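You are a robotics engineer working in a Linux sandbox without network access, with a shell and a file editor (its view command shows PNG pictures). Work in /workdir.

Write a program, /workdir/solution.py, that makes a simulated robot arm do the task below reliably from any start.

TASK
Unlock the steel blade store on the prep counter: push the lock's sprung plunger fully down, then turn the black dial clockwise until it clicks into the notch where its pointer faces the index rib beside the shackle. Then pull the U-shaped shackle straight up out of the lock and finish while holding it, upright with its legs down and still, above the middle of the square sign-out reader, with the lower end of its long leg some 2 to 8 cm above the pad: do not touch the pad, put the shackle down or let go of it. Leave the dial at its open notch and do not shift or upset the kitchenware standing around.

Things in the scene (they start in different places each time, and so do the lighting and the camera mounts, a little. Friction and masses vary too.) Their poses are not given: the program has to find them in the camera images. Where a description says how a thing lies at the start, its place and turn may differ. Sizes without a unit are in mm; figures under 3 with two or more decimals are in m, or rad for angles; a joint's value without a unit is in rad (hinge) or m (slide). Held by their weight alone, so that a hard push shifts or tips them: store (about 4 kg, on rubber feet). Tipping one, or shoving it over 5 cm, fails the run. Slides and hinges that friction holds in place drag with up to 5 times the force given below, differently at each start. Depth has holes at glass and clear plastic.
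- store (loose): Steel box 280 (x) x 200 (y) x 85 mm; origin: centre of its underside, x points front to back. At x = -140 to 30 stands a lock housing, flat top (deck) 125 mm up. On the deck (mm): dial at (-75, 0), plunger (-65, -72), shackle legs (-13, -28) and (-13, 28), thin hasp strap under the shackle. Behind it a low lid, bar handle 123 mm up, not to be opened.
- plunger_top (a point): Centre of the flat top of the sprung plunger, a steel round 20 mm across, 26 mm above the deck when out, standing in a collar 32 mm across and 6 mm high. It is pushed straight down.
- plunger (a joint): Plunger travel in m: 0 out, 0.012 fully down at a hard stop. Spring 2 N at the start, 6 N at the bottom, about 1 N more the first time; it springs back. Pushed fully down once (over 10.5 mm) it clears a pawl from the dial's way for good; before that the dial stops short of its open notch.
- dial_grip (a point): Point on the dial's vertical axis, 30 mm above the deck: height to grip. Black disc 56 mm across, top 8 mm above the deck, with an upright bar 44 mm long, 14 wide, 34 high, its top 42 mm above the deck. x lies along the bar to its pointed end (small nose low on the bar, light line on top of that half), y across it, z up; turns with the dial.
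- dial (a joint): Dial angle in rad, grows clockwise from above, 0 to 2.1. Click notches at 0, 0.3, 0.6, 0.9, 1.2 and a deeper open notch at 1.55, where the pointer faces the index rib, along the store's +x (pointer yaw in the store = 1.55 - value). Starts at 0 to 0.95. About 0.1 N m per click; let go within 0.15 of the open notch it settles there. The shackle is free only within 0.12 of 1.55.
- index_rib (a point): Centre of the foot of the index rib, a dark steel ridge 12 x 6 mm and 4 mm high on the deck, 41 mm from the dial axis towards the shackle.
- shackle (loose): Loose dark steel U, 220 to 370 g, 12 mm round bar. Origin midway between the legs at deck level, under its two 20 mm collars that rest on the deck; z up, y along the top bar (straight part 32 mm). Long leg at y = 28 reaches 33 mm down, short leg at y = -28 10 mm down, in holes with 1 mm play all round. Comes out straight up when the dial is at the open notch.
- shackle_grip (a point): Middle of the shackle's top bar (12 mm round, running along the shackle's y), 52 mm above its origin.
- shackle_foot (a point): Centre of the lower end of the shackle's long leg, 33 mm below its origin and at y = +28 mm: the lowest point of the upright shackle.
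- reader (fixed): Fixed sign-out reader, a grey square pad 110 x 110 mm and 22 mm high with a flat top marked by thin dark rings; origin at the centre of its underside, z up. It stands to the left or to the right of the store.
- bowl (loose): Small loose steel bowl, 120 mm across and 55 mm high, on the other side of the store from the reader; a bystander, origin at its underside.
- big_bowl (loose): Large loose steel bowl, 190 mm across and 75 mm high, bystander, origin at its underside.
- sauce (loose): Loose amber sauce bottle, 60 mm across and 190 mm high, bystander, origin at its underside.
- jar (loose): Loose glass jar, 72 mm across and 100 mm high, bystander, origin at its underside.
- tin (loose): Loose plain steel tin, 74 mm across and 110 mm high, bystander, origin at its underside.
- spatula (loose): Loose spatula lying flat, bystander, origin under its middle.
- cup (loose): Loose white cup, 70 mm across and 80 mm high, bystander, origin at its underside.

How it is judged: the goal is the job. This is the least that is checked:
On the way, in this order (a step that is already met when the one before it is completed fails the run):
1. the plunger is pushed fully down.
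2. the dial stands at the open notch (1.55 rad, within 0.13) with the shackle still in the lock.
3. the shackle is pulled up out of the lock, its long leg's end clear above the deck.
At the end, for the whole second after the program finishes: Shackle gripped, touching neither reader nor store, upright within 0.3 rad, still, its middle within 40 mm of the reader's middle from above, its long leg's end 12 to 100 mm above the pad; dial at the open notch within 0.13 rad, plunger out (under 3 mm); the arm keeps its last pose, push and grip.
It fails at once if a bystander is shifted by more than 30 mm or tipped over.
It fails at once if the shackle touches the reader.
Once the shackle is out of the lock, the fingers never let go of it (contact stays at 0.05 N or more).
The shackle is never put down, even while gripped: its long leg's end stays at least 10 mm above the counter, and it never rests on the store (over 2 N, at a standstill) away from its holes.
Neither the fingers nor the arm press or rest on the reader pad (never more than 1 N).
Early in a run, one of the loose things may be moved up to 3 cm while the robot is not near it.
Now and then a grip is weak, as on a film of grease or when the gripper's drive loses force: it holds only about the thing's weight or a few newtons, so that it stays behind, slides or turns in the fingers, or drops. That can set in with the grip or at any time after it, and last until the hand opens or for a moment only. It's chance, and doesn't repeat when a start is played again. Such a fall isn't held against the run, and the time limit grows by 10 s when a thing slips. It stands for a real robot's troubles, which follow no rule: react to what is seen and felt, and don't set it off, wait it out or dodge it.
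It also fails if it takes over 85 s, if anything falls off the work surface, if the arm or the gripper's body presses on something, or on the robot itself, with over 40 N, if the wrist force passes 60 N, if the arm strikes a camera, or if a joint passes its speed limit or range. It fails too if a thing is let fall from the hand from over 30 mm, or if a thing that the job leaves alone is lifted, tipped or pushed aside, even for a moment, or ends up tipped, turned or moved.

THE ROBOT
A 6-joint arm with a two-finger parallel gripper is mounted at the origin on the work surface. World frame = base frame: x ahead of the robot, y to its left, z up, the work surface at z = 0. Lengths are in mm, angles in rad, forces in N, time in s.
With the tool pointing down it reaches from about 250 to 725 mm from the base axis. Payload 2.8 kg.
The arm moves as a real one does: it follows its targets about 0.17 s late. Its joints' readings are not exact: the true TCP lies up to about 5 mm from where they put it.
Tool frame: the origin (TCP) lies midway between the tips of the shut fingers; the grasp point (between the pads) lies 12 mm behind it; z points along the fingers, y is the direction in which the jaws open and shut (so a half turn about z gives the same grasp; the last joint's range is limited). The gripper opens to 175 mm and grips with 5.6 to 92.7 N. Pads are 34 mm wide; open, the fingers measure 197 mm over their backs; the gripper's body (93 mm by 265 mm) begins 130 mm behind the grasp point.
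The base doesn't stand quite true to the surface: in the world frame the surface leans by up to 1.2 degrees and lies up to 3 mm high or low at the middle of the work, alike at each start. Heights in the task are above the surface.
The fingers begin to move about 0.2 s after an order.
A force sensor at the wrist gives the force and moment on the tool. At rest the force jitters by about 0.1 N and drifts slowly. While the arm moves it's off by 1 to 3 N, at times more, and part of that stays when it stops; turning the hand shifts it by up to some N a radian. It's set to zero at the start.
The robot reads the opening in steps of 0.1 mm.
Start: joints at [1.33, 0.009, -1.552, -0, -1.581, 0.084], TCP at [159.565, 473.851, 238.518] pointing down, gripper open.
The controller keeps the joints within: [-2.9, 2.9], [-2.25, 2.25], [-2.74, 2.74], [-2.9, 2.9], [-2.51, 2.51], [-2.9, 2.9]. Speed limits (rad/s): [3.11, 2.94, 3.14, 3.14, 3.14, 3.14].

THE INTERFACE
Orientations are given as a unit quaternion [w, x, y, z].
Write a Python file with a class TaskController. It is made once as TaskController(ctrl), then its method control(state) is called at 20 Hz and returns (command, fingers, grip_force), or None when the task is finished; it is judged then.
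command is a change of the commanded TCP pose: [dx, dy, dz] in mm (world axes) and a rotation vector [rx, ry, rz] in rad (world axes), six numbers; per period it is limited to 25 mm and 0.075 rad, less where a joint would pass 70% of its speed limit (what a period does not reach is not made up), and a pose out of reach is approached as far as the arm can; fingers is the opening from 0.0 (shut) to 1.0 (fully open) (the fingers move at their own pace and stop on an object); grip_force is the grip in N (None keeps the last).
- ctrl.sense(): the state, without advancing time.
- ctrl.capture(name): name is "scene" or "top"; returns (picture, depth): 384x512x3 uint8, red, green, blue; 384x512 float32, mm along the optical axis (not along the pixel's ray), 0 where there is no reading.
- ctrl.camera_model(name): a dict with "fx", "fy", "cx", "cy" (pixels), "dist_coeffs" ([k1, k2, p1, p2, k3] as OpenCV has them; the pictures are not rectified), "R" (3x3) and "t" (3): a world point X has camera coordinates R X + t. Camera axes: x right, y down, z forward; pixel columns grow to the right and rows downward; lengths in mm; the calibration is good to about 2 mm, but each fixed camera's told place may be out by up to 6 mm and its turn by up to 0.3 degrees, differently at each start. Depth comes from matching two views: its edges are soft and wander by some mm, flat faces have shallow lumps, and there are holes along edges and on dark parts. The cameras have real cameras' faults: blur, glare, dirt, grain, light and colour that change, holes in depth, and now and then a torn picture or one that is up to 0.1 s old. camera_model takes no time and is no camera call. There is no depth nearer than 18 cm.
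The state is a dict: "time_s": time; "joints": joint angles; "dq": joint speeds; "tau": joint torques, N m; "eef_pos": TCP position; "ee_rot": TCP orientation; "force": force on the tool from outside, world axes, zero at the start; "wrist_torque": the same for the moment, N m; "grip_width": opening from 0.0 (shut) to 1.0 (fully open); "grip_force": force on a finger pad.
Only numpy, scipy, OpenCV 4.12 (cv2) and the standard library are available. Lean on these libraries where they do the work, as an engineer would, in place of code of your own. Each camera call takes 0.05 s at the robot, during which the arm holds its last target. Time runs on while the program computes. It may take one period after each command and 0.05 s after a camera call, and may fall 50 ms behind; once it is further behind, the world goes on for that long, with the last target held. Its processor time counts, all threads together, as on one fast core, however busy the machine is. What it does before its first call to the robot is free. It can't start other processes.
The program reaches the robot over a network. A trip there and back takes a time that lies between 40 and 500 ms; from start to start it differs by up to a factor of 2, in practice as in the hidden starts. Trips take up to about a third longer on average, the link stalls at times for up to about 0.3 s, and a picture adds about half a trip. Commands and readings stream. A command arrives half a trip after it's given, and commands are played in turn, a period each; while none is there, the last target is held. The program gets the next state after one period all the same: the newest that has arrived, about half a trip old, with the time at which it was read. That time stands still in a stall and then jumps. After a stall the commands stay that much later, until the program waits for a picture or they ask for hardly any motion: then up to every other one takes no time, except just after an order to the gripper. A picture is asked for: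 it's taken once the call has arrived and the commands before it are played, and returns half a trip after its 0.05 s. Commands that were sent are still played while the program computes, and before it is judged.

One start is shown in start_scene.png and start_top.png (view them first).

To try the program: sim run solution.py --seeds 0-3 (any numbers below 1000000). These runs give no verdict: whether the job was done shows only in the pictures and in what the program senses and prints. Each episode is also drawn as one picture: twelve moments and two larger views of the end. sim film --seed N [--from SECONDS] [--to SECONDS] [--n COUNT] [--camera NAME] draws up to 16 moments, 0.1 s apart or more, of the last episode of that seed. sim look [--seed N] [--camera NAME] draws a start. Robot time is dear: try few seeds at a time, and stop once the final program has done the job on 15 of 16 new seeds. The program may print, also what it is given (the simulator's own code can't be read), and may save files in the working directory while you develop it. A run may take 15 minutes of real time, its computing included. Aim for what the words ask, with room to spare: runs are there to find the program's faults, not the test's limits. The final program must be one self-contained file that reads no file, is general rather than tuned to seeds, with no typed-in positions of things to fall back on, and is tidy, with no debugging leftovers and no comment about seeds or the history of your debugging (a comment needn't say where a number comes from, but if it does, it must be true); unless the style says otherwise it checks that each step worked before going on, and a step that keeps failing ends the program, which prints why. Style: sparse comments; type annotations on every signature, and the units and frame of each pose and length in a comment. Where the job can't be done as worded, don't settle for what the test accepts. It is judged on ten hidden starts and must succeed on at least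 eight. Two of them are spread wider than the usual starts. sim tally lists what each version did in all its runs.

View /workdir/start_scene.png

View /workdir/start_top.png

```bash
cd /workdir; ls -la; sim --help; sim run --help; sim film --help; sim look --help; nproc; python3 -c "import matplotlib; print(matplotlib.__version__)"
```

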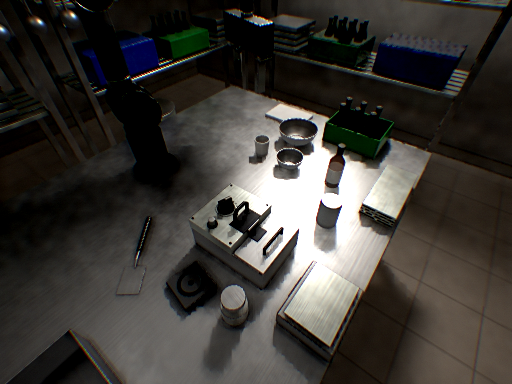

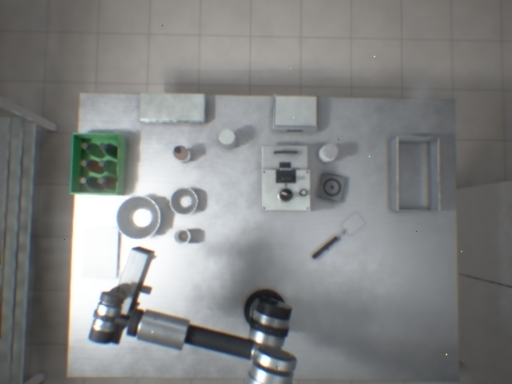

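```text
total 448
drwxr-xr-x  3 agent agent   4096 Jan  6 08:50 .
drwxr-xr-x 23 root  root    4096 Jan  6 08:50 ..
drwxr-xr-x  2 agent agent   4096 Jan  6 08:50 pics
-rw-r--r--  1 agent agent 264367 Jan  1  1970 start_scene.png
-rw-r--r--  1 agent agent 178508 Jan  1  1970 start_top.png
usage: sim [-h] {run,look,film,tally} ...

positional arguments:
  {run,look,film,tally}

options:
  -h, --help            show this help message and exit
usage: sim run [-h] [--seeds SEEDS] [--film] program

positional arguments:
  program

options:
  -h, --help     show this help message and exit
  --seeds SEEDS
  --film
usage: sim film [-h] [--seed SEED] [--from START] [--to STOP] [--n N]
                [--camera CAMERA]

options:
  -h, --help       show this help message and exit
  --seed SEED
  --from START
  --to STOP
  --n N
  --camera CAMERA
usage: sim look [-h] [--seed SEED] [--camera CAMERA]

options:
  -h, --help       show this help message and exit
  --seed SEED
  --camera CAMERA
4
Traceback (most recent call last):
  File "<string>", line 1, in <module>
    import matplotlib; print(matplotlib.__version__)
    ^^^^^^^^^^^^^^^^^
ModuleNotFoundError: No module named 'matplotlib'
```

```bash
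cd /workdir; mkdir -p data; cat > grab.py <<'E'
import numpy as np, pickle, time, os
class TaskController:
    def __init__(s, ctrl):
        s.c=ctrl
    def control(s, st):
        d={'st':st,'cam':{n:s.c.camera_model(n) for n in('scene','top')},'scene':[],'top':[]}
        for i in range(4):
            for n in('scene','top'):
                d[n].append(s.c.capture(n))
                print(n,s.c.sense()['time_s'])
        print(st); print(d['cam'])
        k=0
        while os.path.exists(f'data/g{k}.pkl'): k+=1
        pickle.dump(d,open(f'data/g{k}.pkl','wb'))
        print('saved',k)
        return None
E
time sim run grab.py --seeds 0-0; ls pics data; sim tally
```

```text
seed 0: ran (3.49 s)
  peaks (forces smoothed over 0.04 s; joint_speed as a share of its limit): {'wrist_N': 0.03, 'joint_speed': 0.0}
  printed:
    scene 0.1917
    top 0.475
    scene 0.7167
    top 0.9917
    scene 1.2583
    top 1.55
    scene 1.85
    top 2.1167
    {'time_s': 0.0, 'joints': array([ 1.32958973e+00,  8.90413972e-03, -1.55232154e+00,  1.11504594e-04,
           -1.58091427e+00,  8.35779973e-02]), 'dq': array([ 7.73913191e-04, -4.51132654e-04, -8.15138173e-04, -5.96180004e-04,
           -1.56879025e-03, -3.31781777e-05]), 'tau': array([ 1.67031806e-01, -3.24970624e+01,  3.15324986e+01, -1.54913960e+00,
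            9.54530397e-02,  2.31677668e-02]), 'eef_pos': array([159.50793077, 473.78700897, 238.25068129]), 'ee_rot': array([ 1.35262648e-04,  8.12127915e-01,  5.83479366e-01, -2.44329366e-04]), 'force': array([0., 0., 0.]), 'wrist_torque': array([-8.53928778e-05, -1.20150507e-03,  7.26802913e-04]), 'grip_force': 0.0, 'grip_width': 0.9997484851949239}
    {'scene': {'fx': 264.21333333333337, 'fy': 264.21333333333337, 'cx': 255.5, 'cy': 191.5, 'dist_coeffs': array([-0.0033,  0.0014,  0.    ,  0.    ,  0.    ]), 'R': array([[ 0.79915377,  0.60108825, -0.00679494],
           [ 0.42981048, -0.57926756, -0.69261248],
           [-0.4202573 ,  0.55058334, -0.72127789]]), 't': array([-449.68404434, -106.22347079, 1171.67733827])}, 'top': {'fx': 428.408, 'fy': 428.408, 'cx': 255.5, 'cy': 191.5, 'dist_coeffs': array([0., 0., 0., 0., 0.]), 'R': array([[-0.00739547, -0.99977995,  0.01963052],
           [-0.99655674,  0.00574755, -0.08271415],
           [ 0.08258312, -0.02017464, -0.99637995]]), 't': array([  46.87969538,  540.19504935, 1857.5995276 ])}}
    saved 0
1 run
data:
g0.pkl

pics:
version 1, grab.py: 1 runs, on seeds 0; peak wrist force 0 N, highest fall 0 mm, largest shift of a thing to be left alone 0 mm
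The program as it stands hasn't run.

real	0m7.367s
user	0m0.031s
sys	0m0.004s
```

```bash
cd /workdir; sim run grab.py --seeds 1-7 | grep -E "seed|saved|top [0-9]"; ls pics data
cat > v.py <<'E'
import pickle,numpy as np,cv2,sys
def load(k): return pickle.load(open(f'data/g{k}.pkl','rb'))
if __name__=='__main__':
  for n in('scene','top'):
    ims=[load(k)[n][0][0][...,::-1] for k in range(8)]
    cv2.imwrite(f'{n}_all.png',np.vstack([np.hstack(ims[:3]),np.hstack(ims[3:6]),np.hstack(ims[6:]+[ims[0]*0])]))
E
python3 v.py
```

View /workdir/scene_all.png

View /workdir/top_all.png

```text
seed 1: ran (2.78 s)
    top 0.3167
    top 0.675
    top 1.05
    top 1.4417
    saved 3
seed 2: ran (2.85 s)
    top 0.4083
    top 0.7667
    top 1.1333
    top 1.5
    saved 4
seed 3: ran (2.78 s)
    top 0.3083
    top 0.675
    top 1.0417
    top 1.4333
    saved 1
seed 4: ran (3.12 s)
    top 0.4333
    top 0.8833
    top 1.275
    top 1.7583
    saved 2
seed 5: ran (3.14 s)
    top 0.5
    top 0.9333
    top 1.35
    top 1.7917
    saved 5
seed 6: ran (3.06 s)
    top 0.375
    top 0.7583
    top 1.325
    top 1.7083
    saved 6
seed 7: ran (3.52 s)
    top 0.4917
    top 1.0083
    top 1.6
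    top 2.15
    saved 7
data:
g0.pkl
g1.pkl
g2.pkl
g3.pkl
g4.pkl
g5.pkl
g6.pkl
g7.pkl

pics:
```

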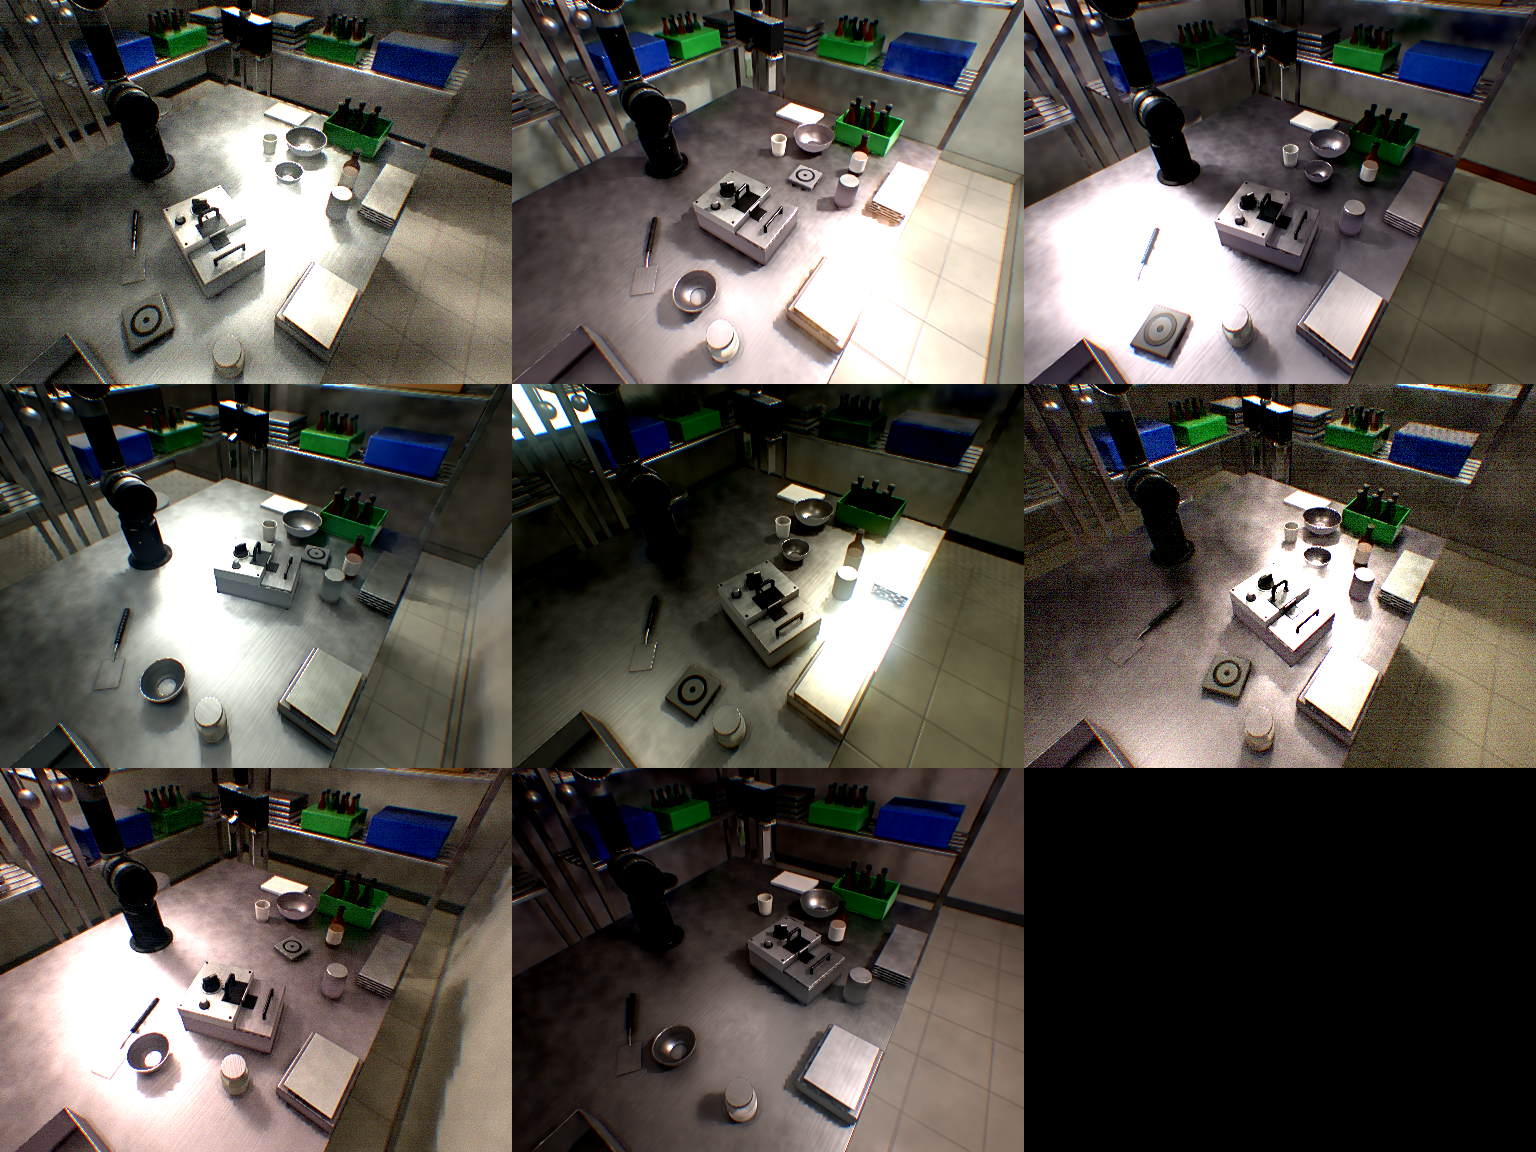

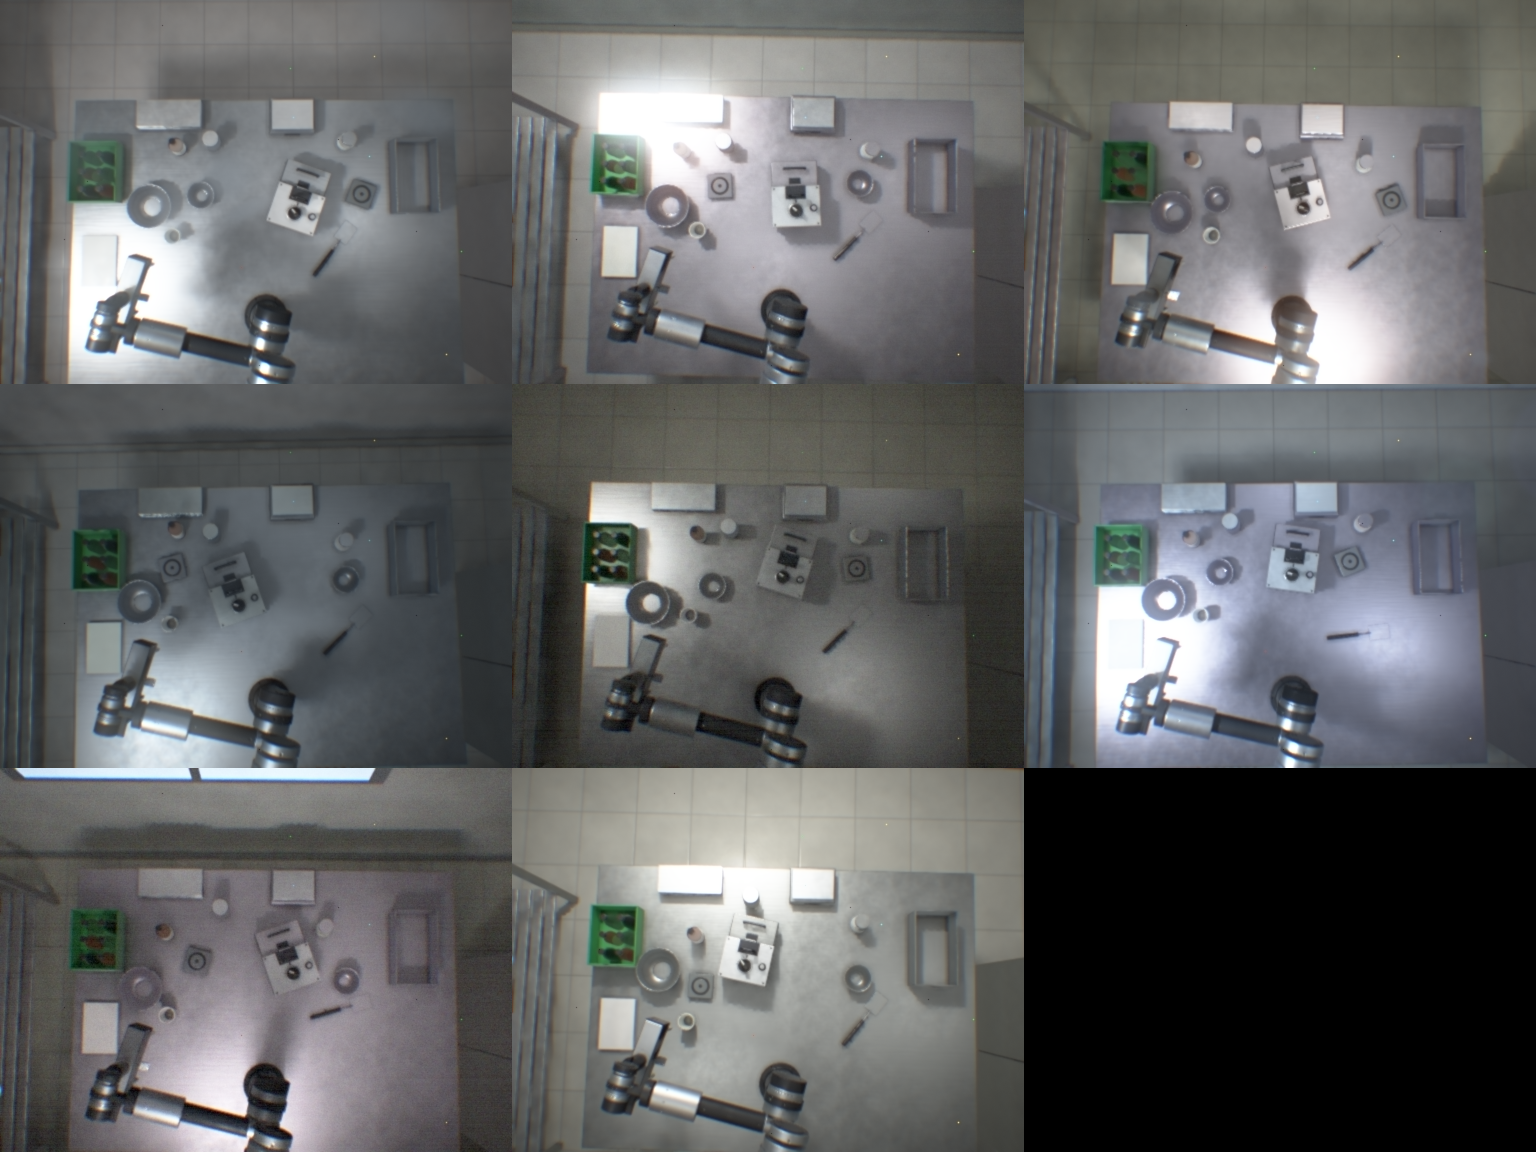

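```bash
cd /workdir; cat > v2.py <<'E'
from v import *
def cloud(dep,c):
    v,u=np.mgrid[:384,:512]
    K=np.array([[c['fx'],0,c['cx']],[0,c['fy'],c['cy']],[0,0,1]])
    n=cv2.undistortPoints(np.stack([u,v],-1).reshape(-1,1,2).astype(float),K,c['dist_coeffs']).reshape(384,512,2)
    P=np.dstack([n*dep[...,None],dep]); return (P-c['t'])@c['R']
def proj(X,c):
    K=np.array([[c['fx'],0,c['cx']],[0,c['fy'],c['cy']],[0,0,1]])
    return cv2.projectPoints(np.array(X,float).reshape(-1,3),cv2.Rodrigues(c['R'])[0],c['t'],K,c['dist_coeffs'])[0][:,0]
if __name__=='__main__':
  rows=[]
  for k in (0,1,3,7):
    d=load(k); row=[]
    for n in('scene','top'):
        im,dep=d[n][0]; c=d['cam'][n]
        W=cloud(dep,c)
        h=cv2.applyColorMap(np.clip((W[...,2]+20)/200*255,0,255).astype(np.uint8),cv2.COLORMAP_TURBO); h[dep==0]=0
        u,v=proj([520,0,100],c)[0].astype(int)
        for a in (im[...,::-1],h): row.append(cv2.resize(a[v-70:v+70,u-80:u+80],None,fx=3,fy=3,interpolation=cv2.INTER_NEAREST))
        print(-c['R'].T@c['t'])
    rows.append(np.hstack(row))
  cv2.imwrite('o.png',np.vstack(rows))
E
python3 v2.py; sim look --seed 1; sim look --seed 1 --camera foo; ls pics
```

View /workdir/o.png

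```text
[ 897.42861996 -436.33803582  768.47767766]
[ 385.27535658   81.24098373 1894.63643064]
[ 916.015214   -445.86474098  755.77868172]
[ 392.1130496    92.48543452 1921.73678628]
[ 900.38400889 -458.47441814  730.52762553]
[ 367.68054503   92.20966342 1915.41739604]
[ 891.8426208  -454.2554736   729.75020237]
[ 364.54431209   82.48151438 1899.60154313]
picture: /workdir/pics/look_1.png
look_1.png
refused: cameras: scene, top
```

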